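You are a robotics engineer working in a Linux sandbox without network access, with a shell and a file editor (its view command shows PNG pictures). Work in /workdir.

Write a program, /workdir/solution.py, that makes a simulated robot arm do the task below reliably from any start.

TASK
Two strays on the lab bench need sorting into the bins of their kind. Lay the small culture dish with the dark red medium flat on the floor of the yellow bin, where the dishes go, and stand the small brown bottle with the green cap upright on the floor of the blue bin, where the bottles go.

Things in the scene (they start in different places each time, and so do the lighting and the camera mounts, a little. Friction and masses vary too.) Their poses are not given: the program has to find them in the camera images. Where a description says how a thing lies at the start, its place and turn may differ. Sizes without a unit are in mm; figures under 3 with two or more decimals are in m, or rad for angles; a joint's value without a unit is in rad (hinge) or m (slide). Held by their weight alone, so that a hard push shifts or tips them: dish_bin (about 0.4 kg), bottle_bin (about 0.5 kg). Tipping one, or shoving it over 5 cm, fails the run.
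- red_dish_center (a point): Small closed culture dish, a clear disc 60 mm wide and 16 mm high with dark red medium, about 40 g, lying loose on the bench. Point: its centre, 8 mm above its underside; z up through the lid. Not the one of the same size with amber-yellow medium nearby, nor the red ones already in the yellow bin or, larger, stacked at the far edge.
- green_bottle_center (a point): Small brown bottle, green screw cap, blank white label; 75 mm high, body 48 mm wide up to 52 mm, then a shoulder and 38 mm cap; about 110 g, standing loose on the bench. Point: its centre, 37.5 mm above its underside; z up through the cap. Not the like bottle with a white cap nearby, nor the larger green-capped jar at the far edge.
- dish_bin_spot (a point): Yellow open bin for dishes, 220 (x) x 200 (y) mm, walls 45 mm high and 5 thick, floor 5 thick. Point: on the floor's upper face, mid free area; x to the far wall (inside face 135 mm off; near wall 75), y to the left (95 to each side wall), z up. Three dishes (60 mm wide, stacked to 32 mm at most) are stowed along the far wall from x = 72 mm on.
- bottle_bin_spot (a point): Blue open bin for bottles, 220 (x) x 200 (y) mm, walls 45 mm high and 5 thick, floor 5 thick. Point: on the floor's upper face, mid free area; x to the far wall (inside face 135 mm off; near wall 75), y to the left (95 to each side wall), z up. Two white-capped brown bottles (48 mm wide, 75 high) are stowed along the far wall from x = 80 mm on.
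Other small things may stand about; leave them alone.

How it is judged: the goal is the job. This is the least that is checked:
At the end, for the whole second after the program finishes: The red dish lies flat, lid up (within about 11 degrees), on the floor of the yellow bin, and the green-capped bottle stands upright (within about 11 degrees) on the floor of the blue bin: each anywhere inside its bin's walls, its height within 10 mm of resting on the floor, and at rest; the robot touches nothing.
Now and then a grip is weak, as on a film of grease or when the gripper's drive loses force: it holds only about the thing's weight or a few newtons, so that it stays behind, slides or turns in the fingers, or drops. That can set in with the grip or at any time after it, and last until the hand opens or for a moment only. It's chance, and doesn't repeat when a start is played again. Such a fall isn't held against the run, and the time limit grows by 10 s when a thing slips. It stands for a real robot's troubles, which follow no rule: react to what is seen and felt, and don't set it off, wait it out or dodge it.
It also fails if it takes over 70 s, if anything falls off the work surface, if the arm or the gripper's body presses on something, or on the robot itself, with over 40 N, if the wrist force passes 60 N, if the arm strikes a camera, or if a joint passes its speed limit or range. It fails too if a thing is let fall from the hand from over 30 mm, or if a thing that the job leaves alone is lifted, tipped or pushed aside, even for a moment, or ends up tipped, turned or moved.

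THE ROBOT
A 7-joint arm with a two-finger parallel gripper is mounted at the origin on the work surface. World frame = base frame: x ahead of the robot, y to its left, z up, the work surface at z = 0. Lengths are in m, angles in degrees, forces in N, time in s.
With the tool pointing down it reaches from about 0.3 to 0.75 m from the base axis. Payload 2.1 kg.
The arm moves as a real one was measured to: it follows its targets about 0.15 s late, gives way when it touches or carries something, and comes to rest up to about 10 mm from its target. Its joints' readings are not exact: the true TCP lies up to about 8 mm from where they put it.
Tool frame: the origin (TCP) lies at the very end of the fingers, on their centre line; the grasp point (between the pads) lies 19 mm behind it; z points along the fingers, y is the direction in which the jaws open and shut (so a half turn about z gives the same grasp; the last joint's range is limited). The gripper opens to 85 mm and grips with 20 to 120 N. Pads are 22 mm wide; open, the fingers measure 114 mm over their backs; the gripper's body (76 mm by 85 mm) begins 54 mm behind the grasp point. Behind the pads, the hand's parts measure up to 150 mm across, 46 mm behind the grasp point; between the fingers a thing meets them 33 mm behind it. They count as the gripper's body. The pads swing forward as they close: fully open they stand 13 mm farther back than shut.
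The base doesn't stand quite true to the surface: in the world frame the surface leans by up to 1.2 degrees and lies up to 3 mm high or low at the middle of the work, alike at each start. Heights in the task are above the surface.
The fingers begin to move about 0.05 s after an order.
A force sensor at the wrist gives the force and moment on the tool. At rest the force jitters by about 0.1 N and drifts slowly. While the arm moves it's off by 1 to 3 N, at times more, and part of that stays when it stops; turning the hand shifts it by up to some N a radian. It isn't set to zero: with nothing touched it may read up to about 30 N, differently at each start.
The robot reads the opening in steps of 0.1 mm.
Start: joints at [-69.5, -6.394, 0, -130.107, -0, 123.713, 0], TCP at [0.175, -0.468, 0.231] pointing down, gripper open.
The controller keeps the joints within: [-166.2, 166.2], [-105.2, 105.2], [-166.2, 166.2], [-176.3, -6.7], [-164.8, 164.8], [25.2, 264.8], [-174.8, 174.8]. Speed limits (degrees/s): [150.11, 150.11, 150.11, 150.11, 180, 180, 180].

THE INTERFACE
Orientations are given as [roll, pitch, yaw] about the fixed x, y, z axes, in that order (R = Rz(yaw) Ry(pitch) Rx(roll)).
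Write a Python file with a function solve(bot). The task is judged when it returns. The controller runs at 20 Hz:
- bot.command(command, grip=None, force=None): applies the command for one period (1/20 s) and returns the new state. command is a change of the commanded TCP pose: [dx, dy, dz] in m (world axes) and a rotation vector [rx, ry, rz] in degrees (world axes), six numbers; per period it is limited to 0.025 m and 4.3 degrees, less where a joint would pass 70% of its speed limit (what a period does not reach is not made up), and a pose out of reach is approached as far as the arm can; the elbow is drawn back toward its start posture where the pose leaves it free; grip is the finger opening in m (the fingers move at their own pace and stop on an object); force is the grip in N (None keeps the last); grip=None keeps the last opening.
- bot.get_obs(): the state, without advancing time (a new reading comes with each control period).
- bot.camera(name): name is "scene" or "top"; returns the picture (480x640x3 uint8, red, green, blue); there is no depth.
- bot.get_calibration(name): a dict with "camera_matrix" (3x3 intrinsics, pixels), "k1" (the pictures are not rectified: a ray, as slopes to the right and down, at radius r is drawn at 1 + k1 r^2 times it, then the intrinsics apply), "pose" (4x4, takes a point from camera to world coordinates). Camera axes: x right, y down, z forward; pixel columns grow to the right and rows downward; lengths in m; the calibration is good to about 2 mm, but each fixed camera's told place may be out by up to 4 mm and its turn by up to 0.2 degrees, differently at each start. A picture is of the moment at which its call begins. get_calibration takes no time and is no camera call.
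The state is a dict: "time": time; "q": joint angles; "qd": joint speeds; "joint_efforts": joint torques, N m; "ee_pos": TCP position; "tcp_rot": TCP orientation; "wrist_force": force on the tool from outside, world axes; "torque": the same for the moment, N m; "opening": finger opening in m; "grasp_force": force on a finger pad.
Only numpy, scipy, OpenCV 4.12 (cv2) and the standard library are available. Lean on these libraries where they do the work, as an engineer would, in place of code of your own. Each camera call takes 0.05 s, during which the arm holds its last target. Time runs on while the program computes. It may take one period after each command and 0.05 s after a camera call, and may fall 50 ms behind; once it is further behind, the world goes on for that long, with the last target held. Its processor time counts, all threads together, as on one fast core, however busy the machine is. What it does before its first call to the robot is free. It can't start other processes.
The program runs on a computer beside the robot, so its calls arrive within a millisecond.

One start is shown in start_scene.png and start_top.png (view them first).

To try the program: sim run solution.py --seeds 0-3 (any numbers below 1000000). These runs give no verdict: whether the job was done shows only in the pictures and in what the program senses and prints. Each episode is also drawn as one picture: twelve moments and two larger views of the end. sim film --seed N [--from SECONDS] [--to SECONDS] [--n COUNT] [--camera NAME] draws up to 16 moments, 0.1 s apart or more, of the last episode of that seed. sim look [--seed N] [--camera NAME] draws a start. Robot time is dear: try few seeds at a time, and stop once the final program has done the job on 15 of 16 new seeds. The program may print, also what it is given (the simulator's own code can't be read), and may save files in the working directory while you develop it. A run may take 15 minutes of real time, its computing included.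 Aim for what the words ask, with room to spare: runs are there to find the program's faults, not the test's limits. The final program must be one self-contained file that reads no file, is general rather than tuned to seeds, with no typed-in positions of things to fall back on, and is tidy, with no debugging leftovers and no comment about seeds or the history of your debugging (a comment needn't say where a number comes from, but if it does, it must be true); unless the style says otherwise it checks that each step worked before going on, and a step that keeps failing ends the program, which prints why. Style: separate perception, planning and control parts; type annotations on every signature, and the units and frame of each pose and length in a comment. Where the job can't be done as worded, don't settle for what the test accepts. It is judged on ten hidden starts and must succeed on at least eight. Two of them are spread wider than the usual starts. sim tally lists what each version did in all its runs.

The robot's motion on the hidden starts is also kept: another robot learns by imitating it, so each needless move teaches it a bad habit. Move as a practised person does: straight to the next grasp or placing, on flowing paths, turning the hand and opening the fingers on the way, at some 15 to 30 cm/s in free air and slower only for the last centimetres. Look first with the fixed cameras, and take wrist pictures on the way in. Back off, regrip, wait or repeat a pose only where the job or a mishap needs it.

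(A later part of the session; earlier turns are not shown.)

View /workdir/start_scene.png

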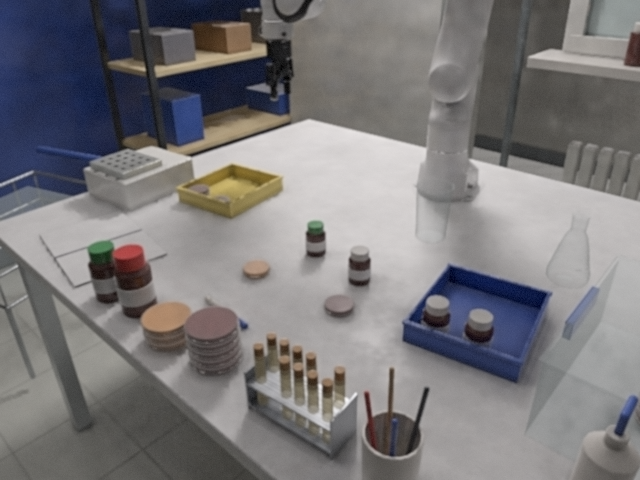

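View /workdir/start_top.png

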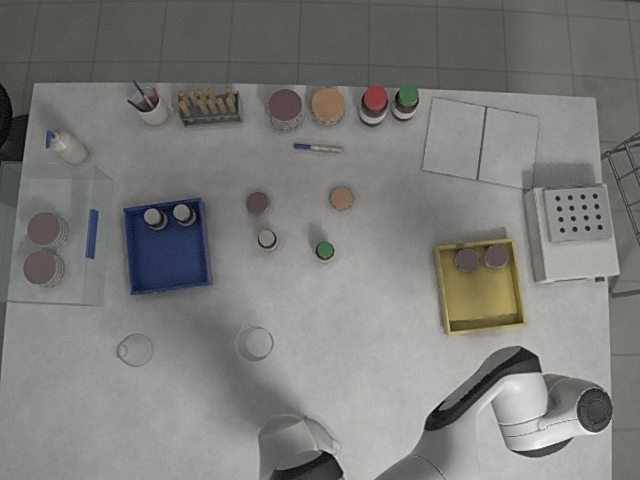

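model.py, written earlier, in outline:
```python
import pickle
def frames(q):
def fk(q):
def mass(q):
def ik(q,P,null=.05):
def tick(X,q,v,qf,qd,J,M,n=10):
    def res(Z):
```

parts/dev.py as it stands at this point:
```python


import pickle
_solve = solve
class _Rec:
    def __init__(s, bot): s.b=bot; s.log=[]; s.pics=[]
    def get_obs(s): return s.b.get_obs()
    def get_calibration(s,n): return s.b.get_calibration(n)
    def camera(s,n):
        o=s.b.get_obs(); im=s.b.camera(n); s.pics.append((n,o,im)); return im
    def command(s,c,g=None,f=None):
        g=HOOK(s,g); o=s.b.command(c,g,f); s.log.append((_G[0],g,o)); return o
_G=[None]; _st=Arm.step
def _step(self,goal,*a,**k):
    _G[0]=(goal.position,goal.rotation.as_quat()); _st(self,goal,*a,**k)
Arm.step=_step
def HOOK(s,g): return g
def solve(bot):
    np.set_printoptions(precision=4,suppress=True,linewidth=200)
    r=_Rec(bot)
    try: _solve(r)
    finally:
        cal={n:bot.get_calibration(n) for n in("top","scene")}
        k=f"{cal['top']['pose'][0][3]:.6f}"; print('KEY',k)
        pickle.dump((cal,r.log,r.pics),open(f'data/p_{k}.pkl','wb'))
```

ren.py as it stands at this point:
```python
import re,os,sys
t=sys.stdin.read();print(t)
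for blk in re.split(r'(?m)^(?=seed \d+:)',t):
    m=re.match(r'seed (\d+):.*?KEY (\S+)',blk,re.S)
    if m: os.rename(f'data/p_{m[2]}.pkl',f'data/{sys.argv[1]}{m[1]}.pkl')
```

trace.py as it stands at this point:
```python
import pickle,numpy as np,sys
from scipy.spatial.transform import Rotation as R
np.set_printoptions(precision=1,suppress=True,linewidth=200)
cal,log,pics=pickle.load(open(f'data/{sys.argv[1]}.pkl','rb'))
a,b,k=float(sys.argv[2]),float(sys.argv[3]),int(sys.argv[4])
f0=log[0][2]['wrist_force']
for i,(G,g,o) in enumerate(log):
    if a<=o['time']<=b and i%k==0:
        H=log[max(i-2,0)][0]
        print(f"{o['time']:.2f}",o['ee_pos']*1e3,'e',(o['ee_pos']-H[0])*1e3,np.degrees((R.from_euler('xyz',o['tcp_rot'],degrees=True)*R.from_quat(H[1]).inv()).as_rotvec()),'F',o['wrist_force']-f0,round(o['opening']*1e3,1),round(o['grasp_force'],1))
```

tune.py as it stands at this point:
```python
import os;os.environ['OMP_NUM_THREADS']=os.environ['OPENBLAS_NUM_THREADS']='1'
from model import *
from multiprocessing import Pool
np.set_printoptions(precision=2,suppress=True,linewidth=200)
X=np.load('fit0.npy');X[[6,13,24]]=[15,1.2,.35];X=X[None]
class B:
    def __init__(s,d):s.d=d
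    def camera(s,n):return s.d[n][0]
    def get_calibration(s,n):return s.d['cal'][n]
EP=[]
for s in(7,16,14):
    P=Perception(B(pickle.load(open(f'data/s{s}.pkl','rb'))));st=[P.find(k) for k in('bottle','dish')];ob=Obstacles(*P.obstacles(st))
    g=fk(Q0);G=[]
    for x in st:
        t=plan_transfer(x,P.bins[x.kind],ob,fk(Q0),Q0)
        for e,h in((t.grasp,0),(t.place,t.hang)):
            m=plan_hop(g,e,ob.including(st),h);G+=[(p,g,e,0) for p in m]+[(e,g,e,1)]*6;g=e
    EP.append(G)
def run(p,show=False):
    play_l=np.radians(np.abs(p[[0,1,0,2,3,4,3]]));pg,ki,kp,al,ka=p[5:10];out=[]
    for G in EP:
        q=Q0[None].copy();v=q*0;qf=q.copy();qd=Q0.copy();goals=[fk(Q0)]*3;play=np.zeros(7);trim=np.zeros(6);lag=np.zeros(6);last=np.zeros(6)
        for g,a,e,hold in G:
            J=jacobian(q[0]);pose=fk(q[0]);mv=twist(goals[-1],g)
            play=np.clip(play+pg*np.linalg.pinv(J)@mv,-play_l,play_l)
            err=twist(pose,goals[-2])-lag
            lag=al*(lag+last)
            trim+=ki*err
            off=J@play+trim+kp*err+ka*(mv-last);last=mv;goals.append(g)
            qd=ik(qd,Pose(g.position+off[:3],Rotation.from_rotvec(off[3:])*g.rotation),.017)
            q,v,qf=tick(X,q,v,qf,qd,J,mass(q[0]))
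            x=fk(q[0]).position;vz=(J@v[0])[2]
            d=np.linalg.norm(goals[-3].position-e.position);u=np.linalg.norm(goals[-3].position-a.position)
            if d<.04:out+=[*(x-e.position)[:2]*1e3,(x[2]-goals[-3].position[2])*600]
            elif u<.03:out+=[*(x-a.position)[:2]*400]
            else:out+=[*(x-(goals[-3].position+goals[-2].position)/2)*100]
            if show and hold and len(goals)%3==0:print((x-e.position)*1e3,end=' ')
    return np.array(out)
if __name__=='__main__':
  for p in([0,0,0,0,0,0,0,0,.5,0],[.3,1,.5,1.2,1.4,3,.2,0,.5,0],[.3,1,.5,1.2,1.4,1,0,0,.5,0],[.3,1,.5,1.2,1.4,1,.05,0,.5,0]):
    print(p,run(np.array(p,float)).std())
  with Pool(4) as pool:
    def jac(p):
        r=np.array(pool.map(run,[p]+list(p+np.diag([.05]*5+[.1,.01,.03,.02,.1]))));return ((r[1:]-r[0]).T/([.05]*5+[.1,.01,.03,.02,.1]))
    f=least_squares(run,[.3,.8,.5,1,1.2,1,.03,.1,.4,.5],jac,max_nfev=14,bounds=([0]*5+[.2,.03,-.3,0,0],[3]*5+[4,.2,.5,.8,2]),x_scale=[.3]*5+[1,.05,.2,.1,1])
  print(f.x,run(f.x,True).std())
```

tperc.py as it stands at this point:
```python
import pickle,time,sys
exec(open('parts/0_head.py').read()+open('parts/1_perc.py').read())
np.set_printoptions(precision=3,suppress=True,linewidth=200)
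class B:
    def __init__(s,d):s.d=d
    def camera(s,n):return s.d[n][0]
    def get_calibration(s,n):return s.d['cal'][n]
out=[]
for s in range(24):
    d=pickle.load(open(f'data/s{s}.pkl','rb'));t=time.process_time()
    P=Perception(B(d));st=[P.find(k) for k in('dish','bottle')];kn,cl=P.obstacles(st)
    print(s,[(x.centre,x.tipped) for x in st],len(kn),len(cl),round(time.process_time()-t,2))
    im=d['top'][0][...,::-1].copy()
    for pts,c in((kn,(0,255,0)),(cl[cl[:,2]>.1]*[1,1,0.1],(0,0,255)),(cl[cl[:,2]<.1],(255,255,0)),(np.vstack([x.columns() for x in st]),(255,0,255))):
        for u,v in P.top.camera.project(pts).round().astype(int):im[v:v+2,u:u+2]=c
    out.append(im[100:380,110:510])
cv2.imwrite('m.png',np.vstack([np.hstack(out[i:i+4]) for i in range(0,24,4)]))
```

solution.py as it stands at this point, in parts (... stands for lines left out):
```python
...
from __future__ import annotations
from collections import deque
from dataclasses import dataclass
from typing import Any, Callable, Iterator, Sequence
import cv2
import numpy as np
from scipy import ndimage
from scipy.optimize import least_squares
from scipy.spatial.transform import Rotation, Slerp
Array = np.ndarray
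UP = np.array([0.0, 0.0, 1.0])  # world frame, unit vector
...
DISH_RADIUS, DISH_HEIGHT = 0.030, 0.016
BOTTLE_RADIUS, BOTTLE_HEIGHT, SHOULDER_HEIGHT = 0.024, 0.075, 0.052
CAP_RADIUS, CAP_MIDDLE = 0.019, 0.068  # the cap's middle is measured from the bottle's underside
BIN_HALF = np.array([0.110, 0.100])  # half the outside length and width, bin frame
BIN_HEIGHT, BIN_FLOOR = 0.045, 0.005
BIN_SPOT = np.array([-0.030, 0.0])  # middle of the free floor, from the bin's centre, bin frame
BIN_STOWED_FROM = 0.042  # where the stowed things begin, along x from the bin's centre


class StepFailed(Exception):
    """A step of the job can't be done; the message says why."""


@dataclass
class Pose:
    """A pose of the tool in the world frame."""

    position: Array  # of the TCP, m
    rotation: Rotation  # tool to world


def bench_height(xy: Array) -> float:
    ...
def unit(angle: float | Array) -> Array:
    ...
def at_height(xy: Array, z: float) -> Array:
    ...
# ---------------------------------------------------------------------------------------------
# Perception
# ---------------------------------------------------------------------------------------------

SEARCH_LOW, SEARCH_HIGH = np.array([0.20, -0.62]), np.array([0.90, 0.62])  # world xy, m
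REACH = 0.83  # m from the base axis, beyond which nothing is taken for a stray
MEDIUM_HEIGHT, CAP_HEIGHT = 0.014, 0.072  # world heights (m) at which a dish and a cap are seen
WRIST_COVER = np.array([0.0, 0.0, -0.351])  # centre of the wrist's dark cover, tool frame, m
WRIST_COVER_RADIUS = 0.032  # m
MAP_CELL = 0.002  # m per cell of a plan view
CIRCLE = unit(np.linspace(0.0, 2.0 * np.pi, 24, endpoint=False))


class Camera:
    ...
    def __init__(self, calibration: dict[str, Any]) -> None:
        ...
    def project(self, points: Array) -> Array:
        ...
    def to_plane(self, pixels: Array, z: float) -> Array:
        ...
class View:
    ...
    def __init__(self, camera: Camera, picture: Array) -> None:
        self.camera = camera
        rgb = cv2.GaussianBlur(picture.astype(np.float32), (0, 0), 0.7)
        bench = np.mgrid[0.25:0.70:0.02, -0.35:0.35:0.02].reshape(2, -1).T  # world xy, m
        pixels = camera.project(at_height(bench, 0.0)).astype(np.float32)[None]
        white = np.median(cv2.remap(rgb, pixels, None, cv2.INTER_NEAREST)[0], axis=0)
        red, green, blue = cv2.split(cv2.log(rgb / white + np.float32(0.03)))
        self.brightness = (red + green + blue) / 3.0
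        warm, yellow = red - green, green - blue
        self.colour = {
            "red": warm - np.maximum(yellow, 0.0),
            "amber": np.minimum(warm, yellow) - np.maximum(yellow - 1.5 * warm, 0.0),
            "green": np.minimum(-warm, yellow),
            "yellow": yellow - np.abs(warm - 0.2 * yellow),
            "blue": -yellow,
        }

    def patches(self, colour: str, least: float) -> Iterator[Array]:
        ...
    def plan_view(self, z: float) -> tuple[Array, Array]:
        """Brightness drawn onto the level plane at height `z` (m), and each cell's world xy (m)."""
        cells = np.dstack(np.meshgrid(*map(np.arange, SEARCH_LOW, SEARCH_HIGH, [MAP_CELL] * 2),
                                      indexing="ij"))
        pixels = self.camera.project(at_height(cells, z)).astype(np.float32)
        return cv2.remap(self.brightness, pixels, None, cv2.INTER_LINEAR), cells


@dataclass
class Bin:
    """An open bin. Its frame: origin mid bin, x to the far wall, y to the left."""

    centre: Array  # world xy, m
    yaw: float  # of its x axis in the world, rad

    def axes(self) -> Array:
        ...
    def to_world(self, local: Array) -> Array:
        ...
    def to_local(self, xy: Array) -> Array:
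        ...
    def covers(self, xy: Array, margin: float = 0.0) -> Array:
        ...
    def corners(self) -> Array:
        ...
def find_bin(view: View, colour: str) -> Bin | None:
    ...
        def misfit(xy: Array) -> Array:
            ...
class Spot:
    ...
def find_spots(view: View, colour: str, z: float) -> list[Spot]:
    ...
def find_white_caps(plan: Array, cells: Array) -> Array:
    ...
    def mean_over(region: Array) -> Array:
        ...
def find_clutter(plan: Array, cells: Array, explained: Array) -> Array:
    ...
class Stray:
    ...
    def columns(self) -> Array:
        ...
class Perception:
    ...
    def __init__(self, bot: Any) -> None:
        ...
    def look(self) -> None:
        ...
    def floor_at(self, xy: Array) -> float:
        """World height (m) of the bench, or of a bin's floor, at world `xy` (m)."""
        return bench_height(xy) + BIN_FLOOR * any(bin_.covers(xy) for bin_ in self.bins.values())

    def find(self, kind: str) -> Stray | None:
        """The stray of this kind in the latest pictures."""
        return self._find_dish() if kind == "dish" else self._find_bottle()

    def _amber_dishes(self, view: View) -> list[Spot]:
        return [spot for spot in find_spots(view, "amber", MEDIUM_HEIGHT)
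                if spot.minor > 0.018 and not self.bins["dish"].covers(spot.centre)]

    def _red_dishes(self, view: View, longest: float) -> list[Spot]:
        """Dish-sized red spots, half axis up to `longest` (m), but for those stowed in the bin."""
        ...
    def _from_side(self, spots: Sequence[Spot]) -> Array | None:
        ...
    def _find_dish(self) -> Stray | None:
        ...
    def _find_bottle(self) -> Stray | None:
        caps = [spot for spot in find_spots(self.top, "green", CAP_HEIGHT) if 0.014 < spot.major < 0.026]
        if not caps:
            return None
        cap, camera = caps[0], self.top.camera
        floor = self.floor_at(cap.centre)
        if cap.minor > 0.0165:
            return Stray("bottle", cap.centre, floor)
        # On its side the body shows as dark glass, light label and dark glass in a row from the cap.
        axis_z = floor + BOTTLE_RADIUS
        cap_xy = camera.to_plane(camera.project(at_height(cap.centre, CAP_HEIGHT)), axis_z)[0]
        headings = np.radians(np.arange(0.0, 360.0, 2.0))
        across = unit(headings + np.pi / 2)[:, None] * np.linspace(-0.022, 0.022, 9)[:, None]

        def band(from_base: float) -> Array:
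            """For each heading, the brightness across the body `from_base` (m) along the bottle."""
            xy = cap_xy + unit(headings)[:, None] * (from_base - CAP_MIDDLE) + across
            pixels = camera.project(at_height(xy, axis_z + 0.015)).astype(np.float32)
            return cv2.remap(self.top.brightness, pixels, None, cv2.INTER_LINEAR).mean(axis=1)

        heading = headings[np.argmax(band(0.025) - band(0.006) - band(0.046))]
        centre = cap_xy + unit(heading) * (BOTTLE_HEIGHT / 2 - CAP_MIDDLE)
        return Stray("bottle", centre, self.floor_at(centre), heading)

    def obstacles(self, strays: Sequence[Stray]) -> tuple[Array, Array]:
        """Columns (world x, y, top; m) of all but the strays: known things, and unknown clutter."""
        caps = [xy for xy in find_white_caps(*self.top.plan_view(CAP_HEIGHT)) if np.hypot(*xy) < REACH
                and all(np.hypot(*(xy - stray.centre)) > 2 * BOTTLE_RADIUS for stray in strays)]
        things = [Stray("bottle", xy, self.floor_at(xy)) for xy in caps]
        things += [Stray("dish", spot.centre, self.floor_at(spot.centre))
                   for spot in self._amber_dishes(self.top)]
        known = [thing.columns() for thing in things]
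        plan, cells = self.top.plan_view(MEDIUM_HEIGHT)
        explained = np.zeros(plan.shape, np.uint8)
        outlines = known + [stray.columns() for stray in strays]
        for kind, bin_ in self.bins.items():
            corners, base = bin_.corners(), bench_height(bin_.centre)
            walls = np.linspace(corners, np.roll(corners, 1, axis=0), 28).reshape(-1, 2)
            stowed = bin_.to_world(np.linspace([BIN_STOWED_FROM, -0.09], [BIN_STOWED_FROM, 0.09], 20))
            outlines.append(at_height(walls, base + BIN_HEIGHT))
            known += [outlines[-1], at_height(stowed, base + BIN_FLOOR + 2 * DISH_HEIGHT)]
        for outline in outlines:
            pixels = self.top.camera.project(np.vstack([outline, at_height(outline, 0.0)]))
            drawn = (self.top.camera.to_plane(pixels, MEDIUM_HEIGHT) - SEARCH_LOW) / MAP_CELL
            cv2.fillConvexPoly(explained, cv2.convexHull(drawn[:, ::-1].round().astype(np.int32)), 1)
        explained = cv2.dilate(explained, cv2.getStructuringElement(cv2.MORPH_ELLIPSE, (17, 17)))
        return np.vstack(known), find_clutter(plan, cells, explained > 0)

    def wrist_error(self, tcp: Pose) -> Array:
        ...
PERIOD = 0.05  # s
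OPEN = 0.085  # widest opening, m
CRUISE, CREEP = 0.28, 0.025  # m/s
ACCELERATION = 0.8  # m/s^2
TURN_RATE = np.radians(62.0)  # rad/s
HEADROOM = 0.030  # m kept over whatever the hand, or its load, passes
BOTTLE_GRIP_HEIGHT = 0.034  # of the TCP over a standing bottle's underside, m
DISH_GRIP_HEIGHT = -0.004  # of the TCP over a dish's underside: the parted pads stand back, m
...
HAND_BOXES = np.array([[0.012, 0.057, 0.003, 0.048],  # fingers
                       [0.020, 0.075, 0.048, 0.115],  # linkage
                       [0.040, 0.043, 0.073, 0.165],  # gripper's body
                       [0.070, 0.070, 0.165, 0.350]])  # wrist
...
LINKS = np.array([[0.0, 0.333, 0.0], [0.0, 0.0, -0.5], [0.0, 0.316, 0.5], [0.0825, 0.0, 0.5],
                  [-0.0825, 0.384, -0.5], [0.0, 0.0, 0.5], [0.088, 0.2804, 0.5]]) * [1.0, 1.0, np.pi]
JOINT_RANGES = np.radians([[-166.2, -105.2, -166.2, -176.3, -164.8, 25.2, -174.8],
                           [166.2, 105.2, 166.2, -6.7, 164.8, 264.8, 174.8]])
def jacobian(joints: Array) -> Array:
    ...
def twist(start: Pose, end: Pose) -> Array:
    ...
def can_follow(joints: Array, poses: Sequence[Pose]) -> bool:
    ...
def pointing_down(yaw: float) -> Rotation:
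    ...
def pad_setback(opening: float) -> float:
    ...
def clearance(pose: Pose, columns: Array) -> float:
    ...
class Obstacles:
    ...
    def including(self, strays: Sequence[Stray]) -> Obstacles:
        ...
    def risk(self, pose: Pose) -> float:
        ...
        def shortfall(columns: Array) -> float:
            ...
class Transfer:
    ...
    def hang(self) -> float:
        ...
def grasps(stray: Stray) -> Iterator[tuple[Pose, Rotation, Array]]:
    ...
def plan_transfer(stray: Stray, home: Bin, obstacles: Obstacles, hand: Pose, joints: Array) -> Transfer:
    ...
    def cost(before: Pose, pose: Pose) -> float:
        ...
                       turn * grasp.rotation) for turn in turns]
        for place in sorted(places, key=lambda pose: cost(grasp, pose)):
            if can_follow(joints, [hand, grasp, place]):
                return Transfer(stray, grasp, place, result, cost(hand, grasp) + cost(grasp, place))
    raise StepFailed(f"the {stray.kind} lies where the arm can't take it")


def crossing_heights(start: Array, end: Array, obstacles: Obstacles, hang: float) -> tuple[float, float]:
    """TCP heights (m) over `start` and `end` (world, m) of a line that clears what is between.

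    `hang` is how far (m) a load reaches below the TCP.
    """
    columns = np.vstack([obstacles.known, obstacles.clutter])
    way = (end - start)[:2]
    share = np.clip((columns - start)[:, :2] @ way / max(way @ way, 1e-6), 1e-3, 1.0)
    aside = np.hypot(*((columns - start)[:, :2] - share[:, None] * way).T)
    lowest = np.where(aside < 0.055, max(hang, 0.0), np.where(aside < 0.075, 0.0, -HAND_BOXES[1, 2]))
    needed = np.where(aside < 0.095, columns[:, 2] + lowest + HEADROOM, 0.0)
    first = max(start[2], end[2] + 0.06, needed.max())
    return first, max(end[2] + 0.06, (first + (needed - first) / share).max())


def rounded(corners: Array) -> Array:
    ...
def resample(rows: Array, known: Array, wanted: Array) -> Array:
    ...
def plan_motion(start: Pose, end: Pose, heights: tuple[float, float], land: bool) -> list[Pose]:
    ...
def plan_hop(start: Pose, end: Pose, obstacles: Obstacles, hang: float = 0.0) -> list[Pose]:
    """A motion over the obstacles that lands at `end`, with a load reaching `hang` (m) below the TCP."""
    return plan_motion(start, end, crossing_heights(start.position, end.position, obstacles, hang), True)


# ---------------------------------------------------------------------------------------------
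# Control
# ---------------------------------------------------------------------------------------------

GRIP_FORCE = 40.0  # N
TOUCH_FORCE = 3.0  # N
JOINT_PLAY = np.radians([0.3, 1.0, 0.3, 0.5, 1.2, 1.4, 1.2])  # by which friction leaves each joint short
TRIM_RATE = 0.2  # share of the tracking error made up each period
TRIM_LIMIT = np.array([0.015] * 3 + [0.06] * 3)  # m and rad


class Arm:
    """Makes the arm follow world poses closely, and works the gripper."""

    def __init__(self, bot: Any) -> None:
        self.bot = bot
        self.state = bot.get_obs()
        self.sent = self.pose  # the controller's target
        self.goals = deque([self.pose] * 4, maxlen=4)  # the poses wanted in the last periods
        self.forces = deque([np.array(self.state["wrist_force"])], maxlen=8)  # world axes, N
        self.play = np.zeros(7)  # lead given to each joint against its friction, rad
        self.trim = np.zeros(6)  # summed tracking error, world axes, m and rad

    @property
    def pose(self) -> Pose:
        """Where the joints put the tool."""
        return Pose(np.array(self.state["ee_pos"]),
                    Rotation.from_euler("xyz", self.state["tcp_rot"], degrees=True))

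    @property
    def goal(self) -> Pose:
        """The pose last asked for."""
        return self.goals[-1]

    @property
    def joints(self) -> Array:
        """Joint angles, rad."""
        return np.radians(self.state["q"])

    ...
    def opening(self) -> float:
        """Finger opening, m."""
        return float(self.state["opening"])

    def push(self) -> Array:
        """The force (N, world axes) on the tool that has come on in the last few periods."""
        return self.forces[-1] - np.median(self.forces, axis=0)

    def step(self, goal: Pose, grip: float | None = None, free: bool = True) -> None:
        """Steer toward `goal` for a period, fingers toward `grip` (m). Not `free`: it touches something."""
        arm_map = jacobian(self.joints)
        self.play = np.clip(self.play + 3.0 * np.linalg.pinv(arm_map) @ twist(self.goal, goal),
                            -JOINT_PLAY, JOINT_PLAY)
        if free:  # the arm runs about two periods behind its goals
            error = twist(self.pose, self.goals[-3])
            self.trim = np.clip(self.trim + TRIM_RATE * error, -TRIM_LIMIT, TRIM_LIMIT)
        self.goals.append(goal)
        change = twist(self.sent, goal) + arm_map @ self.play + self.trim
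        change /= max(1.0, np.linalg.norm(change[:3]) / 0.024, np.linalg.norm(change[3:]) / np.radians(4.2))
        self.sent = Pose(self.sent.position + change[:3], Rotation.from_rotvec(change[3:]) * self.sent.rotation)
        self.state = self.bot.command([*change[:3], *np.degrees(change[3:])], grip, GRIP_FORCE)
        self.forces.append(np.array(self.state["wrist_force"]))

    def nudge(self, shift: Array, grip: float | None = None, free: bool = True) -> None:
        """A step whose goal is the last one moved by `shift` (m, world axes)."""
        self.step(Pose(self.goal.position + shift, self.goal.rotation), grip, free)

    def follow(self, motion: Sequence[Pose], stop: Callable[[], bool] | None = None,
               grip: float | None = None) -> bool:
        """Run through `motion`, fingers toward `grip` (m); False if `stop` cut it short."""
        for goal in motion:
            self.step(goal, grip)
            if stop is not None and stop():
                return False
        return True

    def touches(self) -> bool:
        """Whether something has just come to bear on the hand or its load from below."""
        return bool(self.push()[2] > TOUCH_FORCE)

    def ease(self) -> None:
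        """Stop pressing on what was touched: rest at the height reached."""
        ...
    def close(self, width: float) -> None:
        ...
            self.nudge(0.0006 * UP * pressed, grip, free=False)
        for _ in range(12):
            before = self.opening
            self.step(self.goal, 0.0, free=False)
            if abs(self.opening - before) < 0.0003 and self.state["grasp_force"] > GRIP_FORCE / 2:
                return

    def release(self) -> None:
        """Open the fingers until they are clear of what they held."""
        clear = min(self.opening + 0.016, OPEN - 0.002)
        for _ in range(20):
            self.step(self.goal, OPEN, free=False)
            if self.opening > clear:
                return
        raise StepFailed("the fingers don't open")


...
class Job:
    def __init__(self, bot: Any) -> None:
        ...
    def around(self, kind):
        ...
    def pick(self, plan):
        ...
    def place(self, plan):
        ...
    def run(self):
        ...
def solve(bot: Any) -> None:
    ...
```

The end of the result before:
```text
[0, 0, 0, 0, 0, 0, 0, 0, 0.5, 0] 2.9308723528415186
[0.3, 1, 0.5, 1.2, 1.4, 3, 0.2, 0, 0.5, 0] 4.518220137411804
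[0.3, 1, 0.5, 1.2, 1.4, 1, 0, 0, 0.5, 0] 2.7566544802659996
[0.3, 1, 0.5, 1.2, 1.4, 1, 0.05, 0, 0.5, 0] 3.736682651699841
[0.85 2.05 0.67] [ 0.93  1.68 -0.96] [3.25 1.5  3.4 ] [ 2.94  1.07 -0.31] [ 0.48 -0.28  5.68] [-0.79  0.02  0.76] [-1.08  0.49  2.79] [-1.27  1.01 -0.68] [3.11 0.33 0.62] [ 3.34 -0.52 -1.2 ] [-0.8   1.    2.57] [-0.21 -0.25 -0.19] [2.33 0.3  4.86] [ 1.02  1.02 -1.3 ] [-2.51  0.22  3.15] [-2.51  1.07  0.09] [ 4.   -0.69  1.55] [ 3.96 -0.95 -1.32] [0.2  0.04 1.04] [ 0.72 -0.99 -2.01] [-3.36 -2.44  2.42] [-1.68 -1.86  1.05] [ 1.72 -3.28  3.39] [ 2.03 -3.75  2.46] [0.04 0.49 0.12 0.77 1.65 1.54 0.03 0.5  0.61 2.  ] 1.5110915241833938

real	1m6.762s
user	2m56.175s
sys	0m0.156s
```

```bash
cd /workdir; sed -i 's/\[.3,.8,.5,1,1.2,1,.03,.1,.4,.5\]/[.1,.5,.15,.8,1.5,1.5,.035,.5,.6,2]/; s/\[4,.2,.5,.8,2\]/[4,.2,.8,.8,6]/; /^  for p in(\[0,0/,+1d' tune.py; time python3 tune.py
```

```text
[0.85 1.89 0.88] [ 0.58  1.47 -1.29] [1.67 1.7  2.03] [ 1.6   0.71 -2.38] [ 0.6  -1.04  5.28] [-1.1   0.17 -0.45] [-1.36  0.68  1.88] [-1.1   0.84 -0.96] [2.58 0.93 1.11] [ 2.45 -0.46 -2.32] [-0.62  0.99  2.01] [ 0.15 -0.55 -0.91] [ 1.23 -0.04  3.7 ] [-0.01  1.02 -2.58] [-2.13 -0.08  2.91] [-2.4   1.07 -0.51] [ 3.32 -1.09  0.59] [ 3.08 -0.41 -2.01] [ 0.32 -0.18 -0.2 ] [ 0.87 -0.76 -2.69] [-2.53 -1.63  1.72] [-0.8  -1.49  1.12] [ 0.51 -2.93  3.48] [ 0.81 -3.1   2.1 ] [0.13 0.53 0.12 0.63 1.43 1.44 0.03 0.8  0.57 3.01] 1.3236448686271056

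real	1m8.102s
user	3m14.285s
sys	0m0.220s
```

```bash
cd /workdir; cat > vend.py <<'E'
from model import *
import sys
np.set_printoptions(precision=3,suppress=True,linewidth=200)
R=[]
for s in sys.argv[1:]:
    cal,log,pics=pickle.load(open(f'data/{s}.pkl','rb'));r=[]
    for n,o,im in pics[-2:]:
        v=View(Camera(cal[n]),im);r.append(cv2.resize(im[100:380,80:580,::-1],None,fx=1.7,fy=1.7,interpolation=2))
        for c,z in(('red',.019),('green',.075)):print(s,n,c,[(p.centre,round(p.minor*1e3),round(p.major*1e3),round(p.strength,2)) for p in find_spots(v,c,z)])
    R.append(np.hstack(r))
cv2.imwrite('m.png',np.vstack(R))
E
python3 vend.py r0 r7 r16
```

View /workdir/m.png

```text
r0 top red [(array([0.594, 0.349]), 22, 24, 0.15), (array([0.576, 0.281]), 25, 26, 0.13), (array([ 0.618, -0.338]), 7, 19, 0.11), (array([0.512, 0.352]), 9, 20, 0.09)]
r0 top green [(array([ 0.513, -0.294]), 17, 18, 0.25)]
r0 scene red [(array([0.827, 0.015]), 46, 58, 0.14), (array([ 0.486, -0.335]), 17, 22, 0.08), (array([ 0.591, -0.309]), 21, 23, 0.08), (array([ 0.598, -0.386]), 21, 23, 0.08), (array([ 0.451, -0.056]), 21, 24, 0.07), (array([0.582, 0.351]), 16, 26, 0.06), (array([0.548, 0.259]), 20, 24, 0.06)]
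r0 scene green [(array([ 0.523, -0.291]), 14, 31, 0.17)]
r7 top red [(array([ 0.58 , -0.205]), 21, 27, 0.17), (array([0.655, 0.272]), 10, 23, 0.13), (array([0.665, 0.199]), 9, 23, 0.12)]
r7 top green [(array([0.559, 0.227]), 17, 19, 0.25)]
r7 scene red [(array([0.634, 0.265]), 17, 25, 0.17), (array([0.646, 0.188]), 17, 24, 0.13), (array([0.532, 0.214]), 16, 24, 0.12), (array([0.824, 0.015]), 46, 53, 0.12), (array([ 0.475, -0.205]), 21, 25, 0.1), (array([ 0.572, -0.201]), 11, 20, 0.1), (array([ 0.549, -0.299]), 19, 29, 0.1), (array([ 0.576, -0.09 ]), 18, 25, 0.07)]
r7 scene green [(array([0.563, 0.234]), 16, 29, 0.17)]
r16 top red [(array([ 0.48 , -0.231]), 24, 25, 0.19), (array([ 0.479, -0.306]), 21, 27, 0.18), (array([0.628, 0.31 ]), 8, 22, 0.14), (array([0.64 , 0.236]), 7, 21, 0.12)]
r16 top green [(array([0.531, 0.27 ]), 15, 17, 0.27)]
r16 scene red [(array([0.634, 0.236]), 15, 23, 0.29), (array([0.515, 0.267]), 14, 22, 0.28), (array([0.62 , 0.311]), 15, 23, 0.26), (array([0.424, 0.02 ]), 19, 21, 0.16), (array([ 0.405, -0.234]), 20, 22, 0.14), (array([ 0.469, -0.306]), 15, 25, 0.13), (array([0.48 , 0.064]), 12, 21, 0.1)]
r16 scene green [(array([0.545, 0.283]), 16, 27, 0.3)]
```

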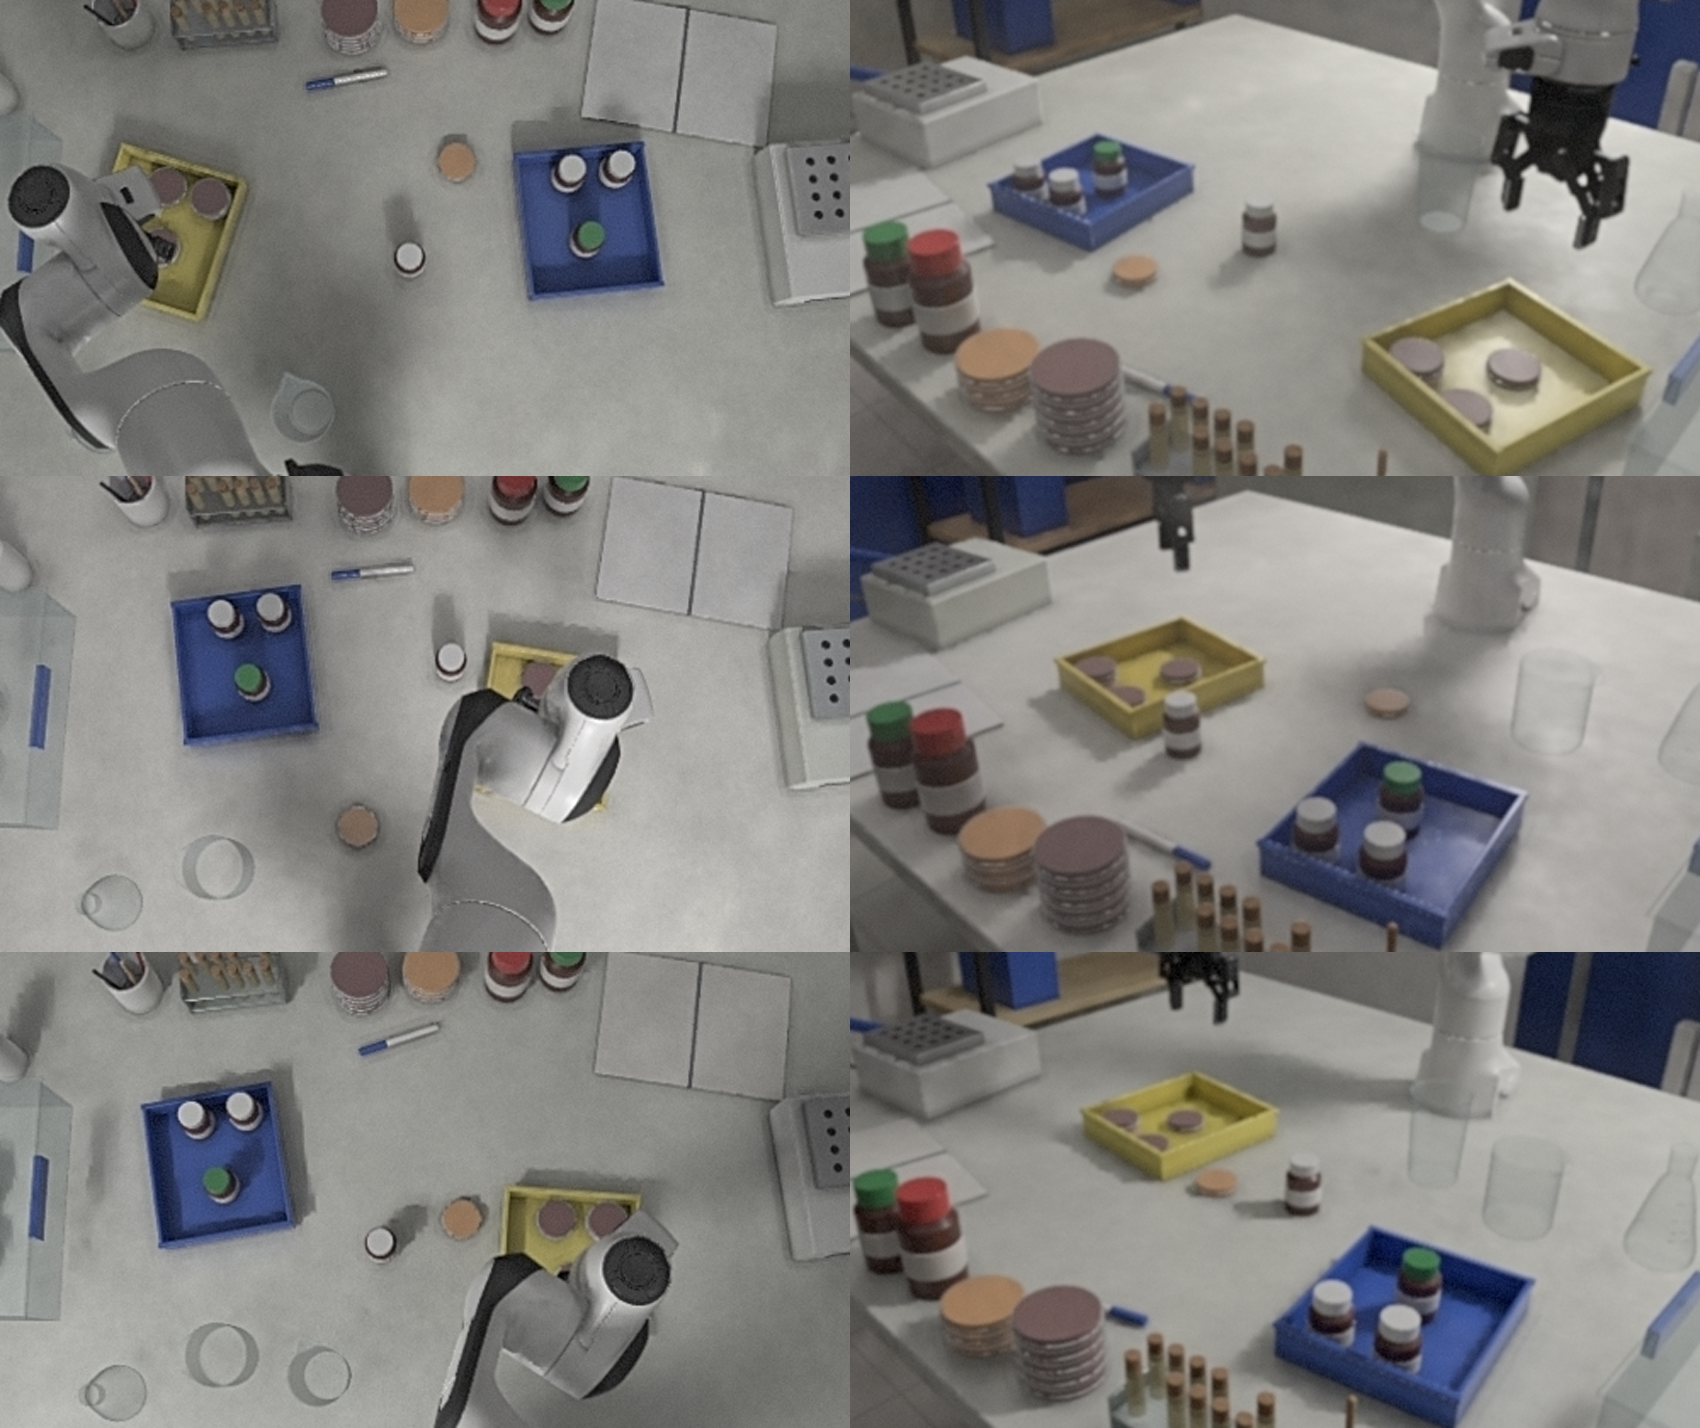

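```bash
cd /workdir; python3 - <<'E'
s=open('parts/1_perc.py').read()
s=s.replace('"green": np.minimum(-warm, yellow),','"green": np.minimum(-warm, 0.4 * yellow - 0.7 * warm),')
a=s.index('    def _amber_dishes');b=s.index('        # On its side the body')
s=s[:a]+'''    def sees_in_place(self, stray: Stray) -> bool:
        """Whether the latest side picture, which sees under the arm, shows `stray` so in its bin."""
        if stray.kind == "bottle":
            caps = find_spots(self.side, "green", stray.floor + CAP_MIDDLE)
            return any(np.hypot(*(cap.centre - stray.centre)) < 0.035 for cap in caps)

        def yellowness(radius: float) -> Array:
            """The colour on a circle of `radius` (m) about the middle of the dish's lid."""
            circle = at_height(stray.centre + radius * CIRCLE, stray.floor + DISH_HEIGHT)
            return self.side.sample(self.side.colour["yellow"], circle[None])

        return bool(np.median(yellowness(0.01)) < 0.6 * np.median(yellowness(0.06)))

    def _amber_dishes(self) -> list[Spot]:
        """The loose dishes with amber medium."""
        return [spot for spot in find_spots(self.top, "amber", MEDIUM_HEIGHT)
                if spot.minor > 0.018 and not self.bins["dish"].covers(spot.centre)]

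    def _find_dish(self) -> Stray | None:
        """The red spot most like a small dish, leaving out those stowed in the bin."""
        amber, home = self._amber_dishes(), self.bins["dish"]
        spots = [spot for spot in find_spots(self.top, "red", MEDIUM_HEIGHT)
                 if spot.minor > 0.013 and 0.020 < spot.major < 0.034
                 and all(np.hypot(*(spot.centre - other.centre)) > 0.02 for other in amber)
                 and not (home.covers(spot.centre) and home.to_local(spot.centre)[0] > BIN_STOWED_FROM)]
        if not spots:
            return None
        spot = min(spots, key=lambda spot: abs(spot.minor - MEDIUM_RADIUS) - 0.05 * spot.strength)
        tipped = spot.heading + np.pi / 2 if spot.minor < 0.85 * spot.major else None
        return Stray("dish", spot.centre, self.floor_at(spot.centre), tipped)

    def _find_bottle(self) -> Stray | None:
        """The bottle with the small green cap, standing or on its side."""
        caps = [spot for spot in find_spots(self.top, "green", CAP_HEIGHT) if 0.014 < spot.major < 0.026]
        if not caps:
            return None
        cap, camera = caps[0], self.top.camera
        floor = self.floor_at(cap.centre)
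        standing = Stray("bottle", cap.centre, floor)
        if cap.minor > 0.8 * cap.major or self.sees_in_place(standing):
            return standing
'''+s[b:]
s=s.replace('''            pixels = camera.project(at_height(xy, axis_z + 0.015)).astype(np.float32)
            return cv2.remap(self.top.brightness, pixels, None, cv2.INTER_LINEAR).mean(axis=1)
''','''            return self.top.sample(self.top.brightness, at_height(xy, axis_z + 0.015)).mean(axis=1)
''')
s=s.replace('''        pixels = self.camera.project(at_height(cells, z)).astype(np.float32)
        return cv2.remap(self.brightness, pixels, None, cv2.INTER_LINEAR), cells
''','''        return self.sample(self.brightness, at_height(cells, z)), cells

    def sample(self, channel: Array, points: Array) -> Array:
        """The values of one of the picture's channels at a 2-D array of world `points` (m)."""
        return cv2.remap(channel, self.camera.project(points).astype(np.float32), None, cv2.INTER_LINEAR)
''')
s=s.replace("shows `stray` so in its bin.","shows `stray` as given.")
s=s.replace("WRIST_COVER = ","MEDIUM_RADIUS = 0.0265  # m\nWRIST_COVER = ")
s=s.replace("for kind, bin_ in self.bins.items():\n            corners","for bin_ in self.bins.values():\n            corners")
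open('parts/1_perc.py','w').write(s)

s=open('parts/3_ctl.py').read()
a=s.index('JOINT_PLAY =');b=s.index('    @property')
s=s[:a]+'''JOINT_PLAY = np.radians([0.13, 0.55, 0.13, 0.15, 0.7, 1.5, 0.7])  # lead against each joint's friction
FOLLOW_RATE = 0.42  # share of the way to its target that the arm covers in a period
ERROR_GAIN, TRIM_GAIN = 0.6, 0.03  # on the tracking error, and on its sum over the periods
INERTIA_GAIN = 2.5  # on the change of the step from one period to the next
CORRECTION_LIMIT = np.array([0.012] * 3 + [0.05] * 3)  # m and rad


class Arm:
    """Makes the arm follow world poses closely, and works the gripper."""

    def __init__(self, bot: Any) -> None:
        self.bot = bot
        self.state = bot.get_obs()
        self.goal = self.pose  # the pose last asked for
        self.sent = self.pose  # the controller's target: the goal and its corrections
        self.expected = self.pose  # where an arm that only lagged would be
        self.stride = np.zeros(6)  # the goal's last change, world axes, m and rad
        self.trim = np.zeros(6)  # summed tracking error, world axes, m and rad
        self.play = np.zeros(7)  # present lead of each joint, rad
        self.forces = deque([np.array(self.state["wrist_force"])], maxlen=9)  # world axes, N

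'''+s[b:]
a=s.index('    @property\n    def goal');b=s.index('    @property\n    def joints');s=s[:a]+s[b:]
a=s.index('    def push');b=s.index('    def nudge')
s=s[:a]+'''    def step(self, goal: Pose, grip: float | None = None, free: bool = True) -> None:
        """Steer toward `goal` for a period, fingers toward `grip` (m). Not `free`: it touches something."""
        idle = (self.bot.get_obs()["time"] - self.state["time"]) / PERIOD  # spent looking or planning
        self.state = self.bot.get_obs()
        self._expect(idle)
        error = np.clip(twist(self.pose, self.expected), -CORRECTION_LIMIT, CORRECTION_LIMIT)
        if free:
            self.trim = np.clip(self.trim + TRIM_GAIN * error, -CORRECTION_LIMIT, CORRECTION_LIMIT)
        stride, arm_map = twist(self.goal, goal), jacobian(self.joints)
        self.play = np.clip(self.play + 1.5 * np.linalg.pinv(arm_map) @ stride, -JOINT_PLAY, JOINT_PLAY)
        change = (twist(self.sent, goal) + arm_map @ self.play + INERTIA_GAIN * (stride - self.stride)
                  + ERROR_GAIN * error + self.trim)
        change /= max(1.0, np.linalg.norm(change[:3]) / 0.024, np.linalg.norm(change[3:]) / np.radians(4.2))
        self.state = self.bot.command([*change[:3], *np.degrees(change[3:])], grip, GRIP_FORCE)
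        self.forces.append(np.array(self.state["wrist_force"]))
        self._expect(1.0)
        self.sent, self.goal, self.stride = moved(self.sent, change), goal, stride

    def _expect(self, periods: float) -> None:
        """Let the expected pose follow the goal for so many periods."""
        share = 1.0 - (1.0 - FOLLOW_RATE) ** periods
        self.expected = moved(self.expected, share * twist(self.expected, self.goal))

'''+s[b:]
a=s.index('    def touches');b=s.index('    def close')
s=s[:a]+'''    def brake(self) -> None:
        """Come to rest from a motion that was cut short."""
        stride = self.stride
        for share in (0.6, 0.3, 0.1, 0.0):
            self.step(moved(self.goal, share * stride))

    def touches(self) -> bool:
        """Whether something has just come to bear on the hand or its load from below."""
        return bool(self.forces[-1][2] - np.median(self.forces, axis=0)[2] > TOUCH_FORCE)

    def feel_down(self, lowest: float, narrowest: float | None = None) -> bool:
        """Creep down to a touch, the TCP no lower than world height `lowest` (m); False if none came.

        On the way the fingers draw together to an opening of `narrowest` (m), if given.
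        """
        grip = None if narrowest is None else self.opening
        while not self.touches():
            if self.goal.position[2] < lowest:
                return False
            closing = grip is not None and grip > narrowest
            if closing:  # the pads' own swing carries them down too
                grip -= 0.003
            self.nudge(-UP * PERIOD * CREEP * (0.4 if closing else 1.0), grip)
        return True

    def ease(self) -> None:
        """Stop pressing on what was touched: rest at the height reached."""
        self.goal = Pose(at_height(self.goal.position, self.pose.position[2] + 0.001), self.goal.rotation)
        self.expected, self.stride = self.goal, np.zeros(6)

'''+s[b:]
a=s.index('    def close');b=s.index('    def release')
s=s[:a]+'''    def close(self, width: float, speed: float) -> None:
        """Close at `speed` (m/s) until the pads meet a thing of `width` (m), then grip it.

        The hand gives way upward if the pads swing into the surface.
        """
        unloaded = np.median(self.forces, axis=0)[2]
        for grip in np.arange(self.opening, width, -speed * PERIOD)[1:]:
            pressed = self.forces[-1][2] - unloaded > 2.0 * TOUCH_FORCE
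            self.nudge(0.0008 * UP * pressed, grip, free=False)
        for _ in range(12):
            before = self.opening
            self.step(self.goal, 0.0, free=False)
            if abs(self.opening - before) < 0.0005 and self.state["grasp_force"] > GRIP_FORCE / 2:
                return

'''+s[b:]
open('parts/3_ctl.py','w').write(s)
s=open('parts/2_plan.py').read()
s=s.replace('def bow(','''def moved(pose: Pose, change: Array) -> Pose:
    """`pose` after a shift (m) and a rotation vector (rad), world axes."""
    return Pose(pose.position + change[:3], Rotation.from_rotvec(change[3:]) * pose.rotation)


def bow(''',1)
s=s.replace('def crossing_heights(','''def plan_order(strays: Sequence[Stray], bins: dict[str, Bin], fixed: Obstacles, hand: Pose,
               joints: Array) -> list[str]:
    """The two strays' kinds in the order with the least travel and risk from `hand` at `joints` (rad)."""
    def cost(order: Sequence[Stray]) -> float:
        first = plan_transfer(order[0], bins[order[0].kind], fixed.including(order[1:]), hand, joints)
        second = plan_transfer(order[1], bins[order[1].kind], fixed, hand, joints)
        stops = [pose.position for pose in (hand, first.grasp, first.place, second.grasp)]
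        travel = np.linalg.norm(np.diff(stops, axis=0), axis=1).sum()
        return first.cost + second.cost + travel * TURN_RATE / CRUISE

    return [stray.kind for stray in min((strays, strays[::-1]), key=cost)]


def crossing_heights(''',1)
s+='''def plan_rise(start: Pose, z: float) -> list[Pose]:
    """A motion straight up to the world height `z` (m), or by a little if the TCP is there already."""
    z = max(z, start.position[2] + 0.01)
    return plan_motion(start, Pose(at_height(start.position, z), start.rotation), (z, z), False)


def plan_aside(start: Pose, joints: Array, bearing: float, obstacles: Obstacles) -> list[Pose]:
    """A motion from `start` at `joints` (rad) to a raised pose at world `bearing` (rad) from the base."""
    end = Pose(at_height(0.45 * unit(bearing), 0.20), pointing_down(bearing - np.clip(joints[6], -1.0, 1.0)))
    height = max(crossing_heights(start.position, at_height(end.position, 0.0), obstacles, 0.0)[0],
                 min(start.position[2] + 0.08, end.position[2]))
    return plan_motion(start, end, (height, max(height, end.position[2])), False)


'''
open('parts/2_plan.py','w').write(s)
E
cat > parts/4_job.py <<'E'
# ---------------------------------------------------------------------------------------------
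# The job
# ---------------------------------------------------------------------------------------------

ATTEMPTS = 4  # per stray
FINAL_APPROACH = 0.05  # m above a grasp or a placing from which a touch is watched for
PARKED_BEARING = np.radians(-70.0)  # world bearing from the base at which the arm hides nothing, rad


def split_off_landing(motion: list[Pose]) -> tuple[list[Pose], list[Pose]]:
    """A motion as its way over and its final approach."""
    gate = motion[-1].position[2] + FINAL_APPROACH
    last = max(index for index, pose in enumerate(motion) if pose.position[2] > gate)
    return motion[:last + 1], motion[last + 1:]


class Job:
    """Sorts both strays, checking each step and recovering from slips."""

    def __init__(self, bot: Any) -> None:
        self.eyes = Perception(bot)
        self.strays: dict[str, Stray] = {}  # each as last seen or set down
        for kind in self.eyes.bins:
            stray = self.eyes.find(kind)
            if stray is None:
                raise StepFailed(f"the stray {kind} is not to be seen")
            self.strays[kind] = stray
        self.fixed = Obstacles(*self.eyes.obstacles(list(self.strays.values())))
        self.arm = Arm(bot)

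    def run(self) -> None:
        """Do the whole job."""
        order = plan_order(list(self.strays.values()), self.eyes.bins, self.fixed,
                           self.arm.goal, self.arm.joints)
        for kind in order:
            self.sort(kind)

    def obstacles(self, but: str | None = None) -> Obstacles:
        """All there is to keep clear of, leaving out the stray of kind `but`."""
        return self.fixed.including([stray for kind, stray in self.strays.items() if kind != but])

    def sort(self, kind: str) -> None:
        """Get one stray into its bin."""
        home = self.eyes.bins[kind]
        for _ in range(ATTEMPTS):
            plan = plan_transfer(self.strays[kind], home, self.obstacles(but=kind),
                                 self.arm.goal, self.arm.joints)
            try:
                self.pick(plan)
                self.carry(plan)
                return
            except Mishap as mishap:
                print(f"{kind}: {mishap}")
            stray = self.look_for(kind)
            if home.covers(stray.centre, -0.022) and stray.tipped is None:
                return
        raise StepFailed(f"the {kind} is not in its bin after {ATTEMPTS} attempts")

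    def pick(self, plan: Transfer) -> None:
        """Go to the stray and grip it."""
        arm, dish = self.arm, plan.stray.kind == "dish"
        over, landing = split_off_landing(plan_hop(arm.goal, plan.grasp, self.obstacles()))
        arm.follow(over, grip=OPEN)
        error = self.eyes.wrist_error(arm.pose)
        shares = np.sin(np.minimum(np.arange(1, len(landing) + 1) / 6, 1.0) * np.pi / 2) ** 2
        landing = [Pose(pose.position - share * error, pose.rotation) for share, pose in zip(shares, landing)]
        unhindered = arm.follow(landing, arm.touches)
        if dish and unhindered:  # it is so low that the fingertips have to find the surface
            arm.feel_down(plan.grasp.position[2] - 0.02, 2 * DISH_RADIUS + 0.004)
            DEBUG('TOUCH', *arm.pose.position[:2], arm.pose.position[2] + pad_setback(arm.opening), arm.opening)
        if dish or not unhindered:
            arm.ease()
            tips = arm.pose.position[2] + pad_setback(arm.opening)
            if tips > (plan.stray.floor + 0.011 if dish else plan.grasp.position[2] + 0.022):
                jaws = arm.pose.position + arm.pose.rotation.apply([[0.0, 0.045, 0.0], [0.0, -0.045, 0.0]])
                self.fixed.clutter = np.vstack([self.fixed.clutter, at_height(jaws, tips)])
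                raise Mishap("a finger met something on the way down")
        arm.close(*((2 * DISH_RADIUS, 0.06) if dish else (2 * BOTTLE_RADIUS, 0.10)))
        DEBUG('GRIP', plan.stray.kind, 'err', error * 1e3, 'miss', (arm.pose.position - landing[-1].position) * 1e3, arm.opening, arm.state['grasp_force'])
        if abs(arm.opening - 2 * (DISH_RADIUS if dish else BOTTLE_RADIUS)) > 0.006:
            arm.release()
            raise Mishap("the fingers did not close on it squarely")

    def carry(self, plan: Transfer) -> None:
        """Take the gripped stray to its bin, set it down and let go."""
        arm, kind = self.arm, plan.stray.kind
        held, picked = arm.opening, arm.goal

        def slips() -> bool:
            return arm.opening < held - 0.004

        over, landing = split_off_landing(plan_hop(picked, plan.place, self.obstacles(but=kind), plan.hang))
        if arm.follow(over, slips) and arm.follow(landing, lambda: slips() or arm.touches()):
            arm.feel_down(plan.place.position[2] - 0.025)
        if slips():
            arm.brake()
            arm.release()
            raise Mishap("it slipped")
        DEBUG('PLACE', kind, *arm.pose.position[:2], arm.pose.position[2] - plan.place.position[2], 'from', *plan.grasp.position[:2], picked.position[2] - plan.grasp.position[2])
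        arm.ease()
        arm.release()
        self.strays[kind] = plan.result

    def look_for(self, kind: str) -> Stray:
        """Move the arm out of the top camera's way and find a stray again, once it is at rest."""
        arm = self.arm
        beside = np.arctan2(*arm.goal.position[1::-1]) - np.radians(45.0)
        for bearing in [beside] * (beside > PARKED_BEARING + 0.2) + [PARKED_BEARING]:
            arm.follow(plan_aside(arm.goal, arm.joints, bearing, self.obstacles()), grip=OPEN)
            before = None
            for _ in range(15):
                self.eyes.look()
                stray = self.eyes.find(kind)
                if stray is None:
                    break
                if before is not None and np.hypot(*(stray.centre - before.centre)) < 0.001:
                    self.strays[kind] = stray
                    return stray
                before = stray
                arm.follow([arm.goal] * 4)
        raise StepFailed(f"the {kind} is not to be seen at rest within reach")


def solve(bot: Any) -> None:
    """Sort the red dish and the green-capped bottle into their bins."""
    try:
        job = Job(bot)
        job.run()
        job.arm.follow(plan_rise(job.arm.goal, 0.13))
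        job.eyes.look()
        DEBUG('SEEN', [job.eyes.sees_in_place(s) for s in job.strays.values()])
    except StepFailed as failure:
        print(f"Stopped: {failure}.")
E
python3 - <<'E'
s=open('/workdir/parts/0_head.py').read()
s=s.replace('@dataclass\nclass Pose','class Mishap(Exception):\n    """An attempt went wrong in a way that another one may mend; the message says how."""\n\n\n@dataclass\nclass Pose')
open('/workdir/parts/0_head.py','w').write(s)
E
cat > build.sh <<'E'
cat parts/[0-4]_*.py | grep -v 'DEBUG(' > solution.py; cat parts/[0-4]_*.py parts/dev.py > dev.py
E
echo 'def DEBUG(*a): print(*[round(float(x),4) if isinstance(x,float) else x.round(1) if isinstance(x,np.ndarray) else x for x in a])' >> parts/dev.py
sed -i 's/\[beside\] \* (beside/[beside] * int(beside/' parts/4_job.py
sh build.sh; sim run dev.py --seeds 1,2,7,10 | python3 ren.py r | tee -a all.log; python3 trace.py r7 0 30 2
```

```text
seed 1: stopped at 0.16 s: the program stopped with an error, or used up its computing time (0.16 s, 0.06 s of it while the program computed)
  peaks (forces smoothed over 0.04 s; joint_speed as a share of its limit): {'wrist_N': 0.05, 'joint_speed': 0.0}
  printed:
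    Traceback (most recent call last):
      File "/workdir/dev.py", line 971, in solve
        try: _solve(r)
             ~~~~~~^^^
      File "/workdir/dev.py", line 944, in solve
        job = Job(bot)
      File "/workdir/dev.py", line 845, in __init__
        self.fixed = Obstacles(*self.eyes.obstacles(list(self.strays.values())))
                                ~~~~~~~~~~~~~~~~~~~^^^^^^^^^^^^^^^^^^^^^^^^^^^^
      File "/workdir/dev.py", line 369, in obstacles
        for spot in self._amber_dishes(self.top)]
                    ~~~~~~~~~~~~~~~~~~^^^^^^^^^^
    TypeError: Perception._amber_dishes() takes 1 positional argument but 2 were given
    KEY 0.293838
seed 2: stopped at 0.16 s: the program stopped with an error, or used up its computing time (0.16 s, 0.06 s of it while the program computed)
  peaks (forces smoothed over 0.04 s; joint_speed as a share of its limit): {'wrist_N': 0.05, 'joint_speed': 0.0}
  printed:
    Traceback (most recent call last):
      File "/workdir/dev.py", line 971, in solve
        try: _solve(r)
             ~~~~~~^^^
      File "/workdir/dev.py", line 944, in solve
        job = Job(bot)
      File "/workdir/dev.py", line 845, in __init__
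        self.fixed = Obstacles(*self.eyes.obstacles(list(self.strays.values())))
                                ~~~~~~~~~~~~~~~~~~~^^^^^^^^^^^^^^^^^^^^^^^^^^^^
      File "/workdir/dev.py", line 369, in obstacles
        for spot in self._amber_dishes(self.top)]
                    ~~~~~~~~~~~~~~~~~~^^^^^^^^^^
    TypeError: Perception._amber_dishes() takes 1 positional argument but 2 were given
    KEY 0.289886
seed 7: stopped at 0.18 s: the program stopped with an error, or used up its computing time (0.18 s, 0.07 s of it while the program computed)
  peaks (forces smoothed over 0.04 s; joint_speed as a share of its limit): {'wrist_N': 0.05, 'joint_speed': 0.0}
  printed:
    Traceback (most recent call last):
      File "/workdir/dev.py", line 971, in solve
        try: _solve(r)
             ~~~~~~^^^
      File "/workdir/dev.py", line 944, in solve
        job = Job(bot)
      File "/workdir/dev.py", line 845, in __init__
        self.fixed = Obstacles(*self.eyes.obstacles(list(self.strays.values())))
                                ~~~~~~~~~~~~~~~~~~~^^^^^^^^^^^^^^^^^^^^^^^^^^^^
      File "/workdir/dev.py", line 369, in obstacles
        for spot in self._amber_dishes(self.top)]
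                    ~~~~~~~~~~~~~~~~~~^^^^^^^^^^
    TypeError: Perception._amber_dishes() takes 1 positional argument but 2 were given
    KEY 0.279341
seed 10: stopped at 0.18 s: the program stopped with an error, or used up its computing time (0.18 s, 0.07 s of it while the program computed)
  peaks (forces smoothed over 0.04 s; joint_speed as a share of its limit): {'wrist_N': 0.05, 'joint_speed': 0.0}
  printed:
    Traceback (most recent call last):
      File "/workdir/dev.py", line 971, in solve
        try: _solve(r)
             ~~~~~~^^^
      File "/workdir/dev.py", line 944, in solve
        job = Job(bot)
      File "/workdir/dev.py", line 845, in __init__
        self.fixed = Obstacles(*self.eyes.obstacles(list(self.strays.values())))
                                ~~~~~~~~~~~~~~~~~~~^^^^^^^^^^^^^^^^^^^^^^^^^^^^
      File "/workdir/dev.py", line 369, in obstacles
        for spot in self._amber_dishes(self.top)]
                    ~~~~~~~~~~~~~~~~~~^^^^^^^^^^
    TypeError: Perception._amber_dishes() takes 1 positional argument but 2 were given
    KEY 0.289347
4 run

Traceback (most recent call last):
  File "/workdir/trace.py", line 6, in <module>
    f0=log[0][2]['wrist_force']
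       ~~~^^^
IndexError: list index out of range
```

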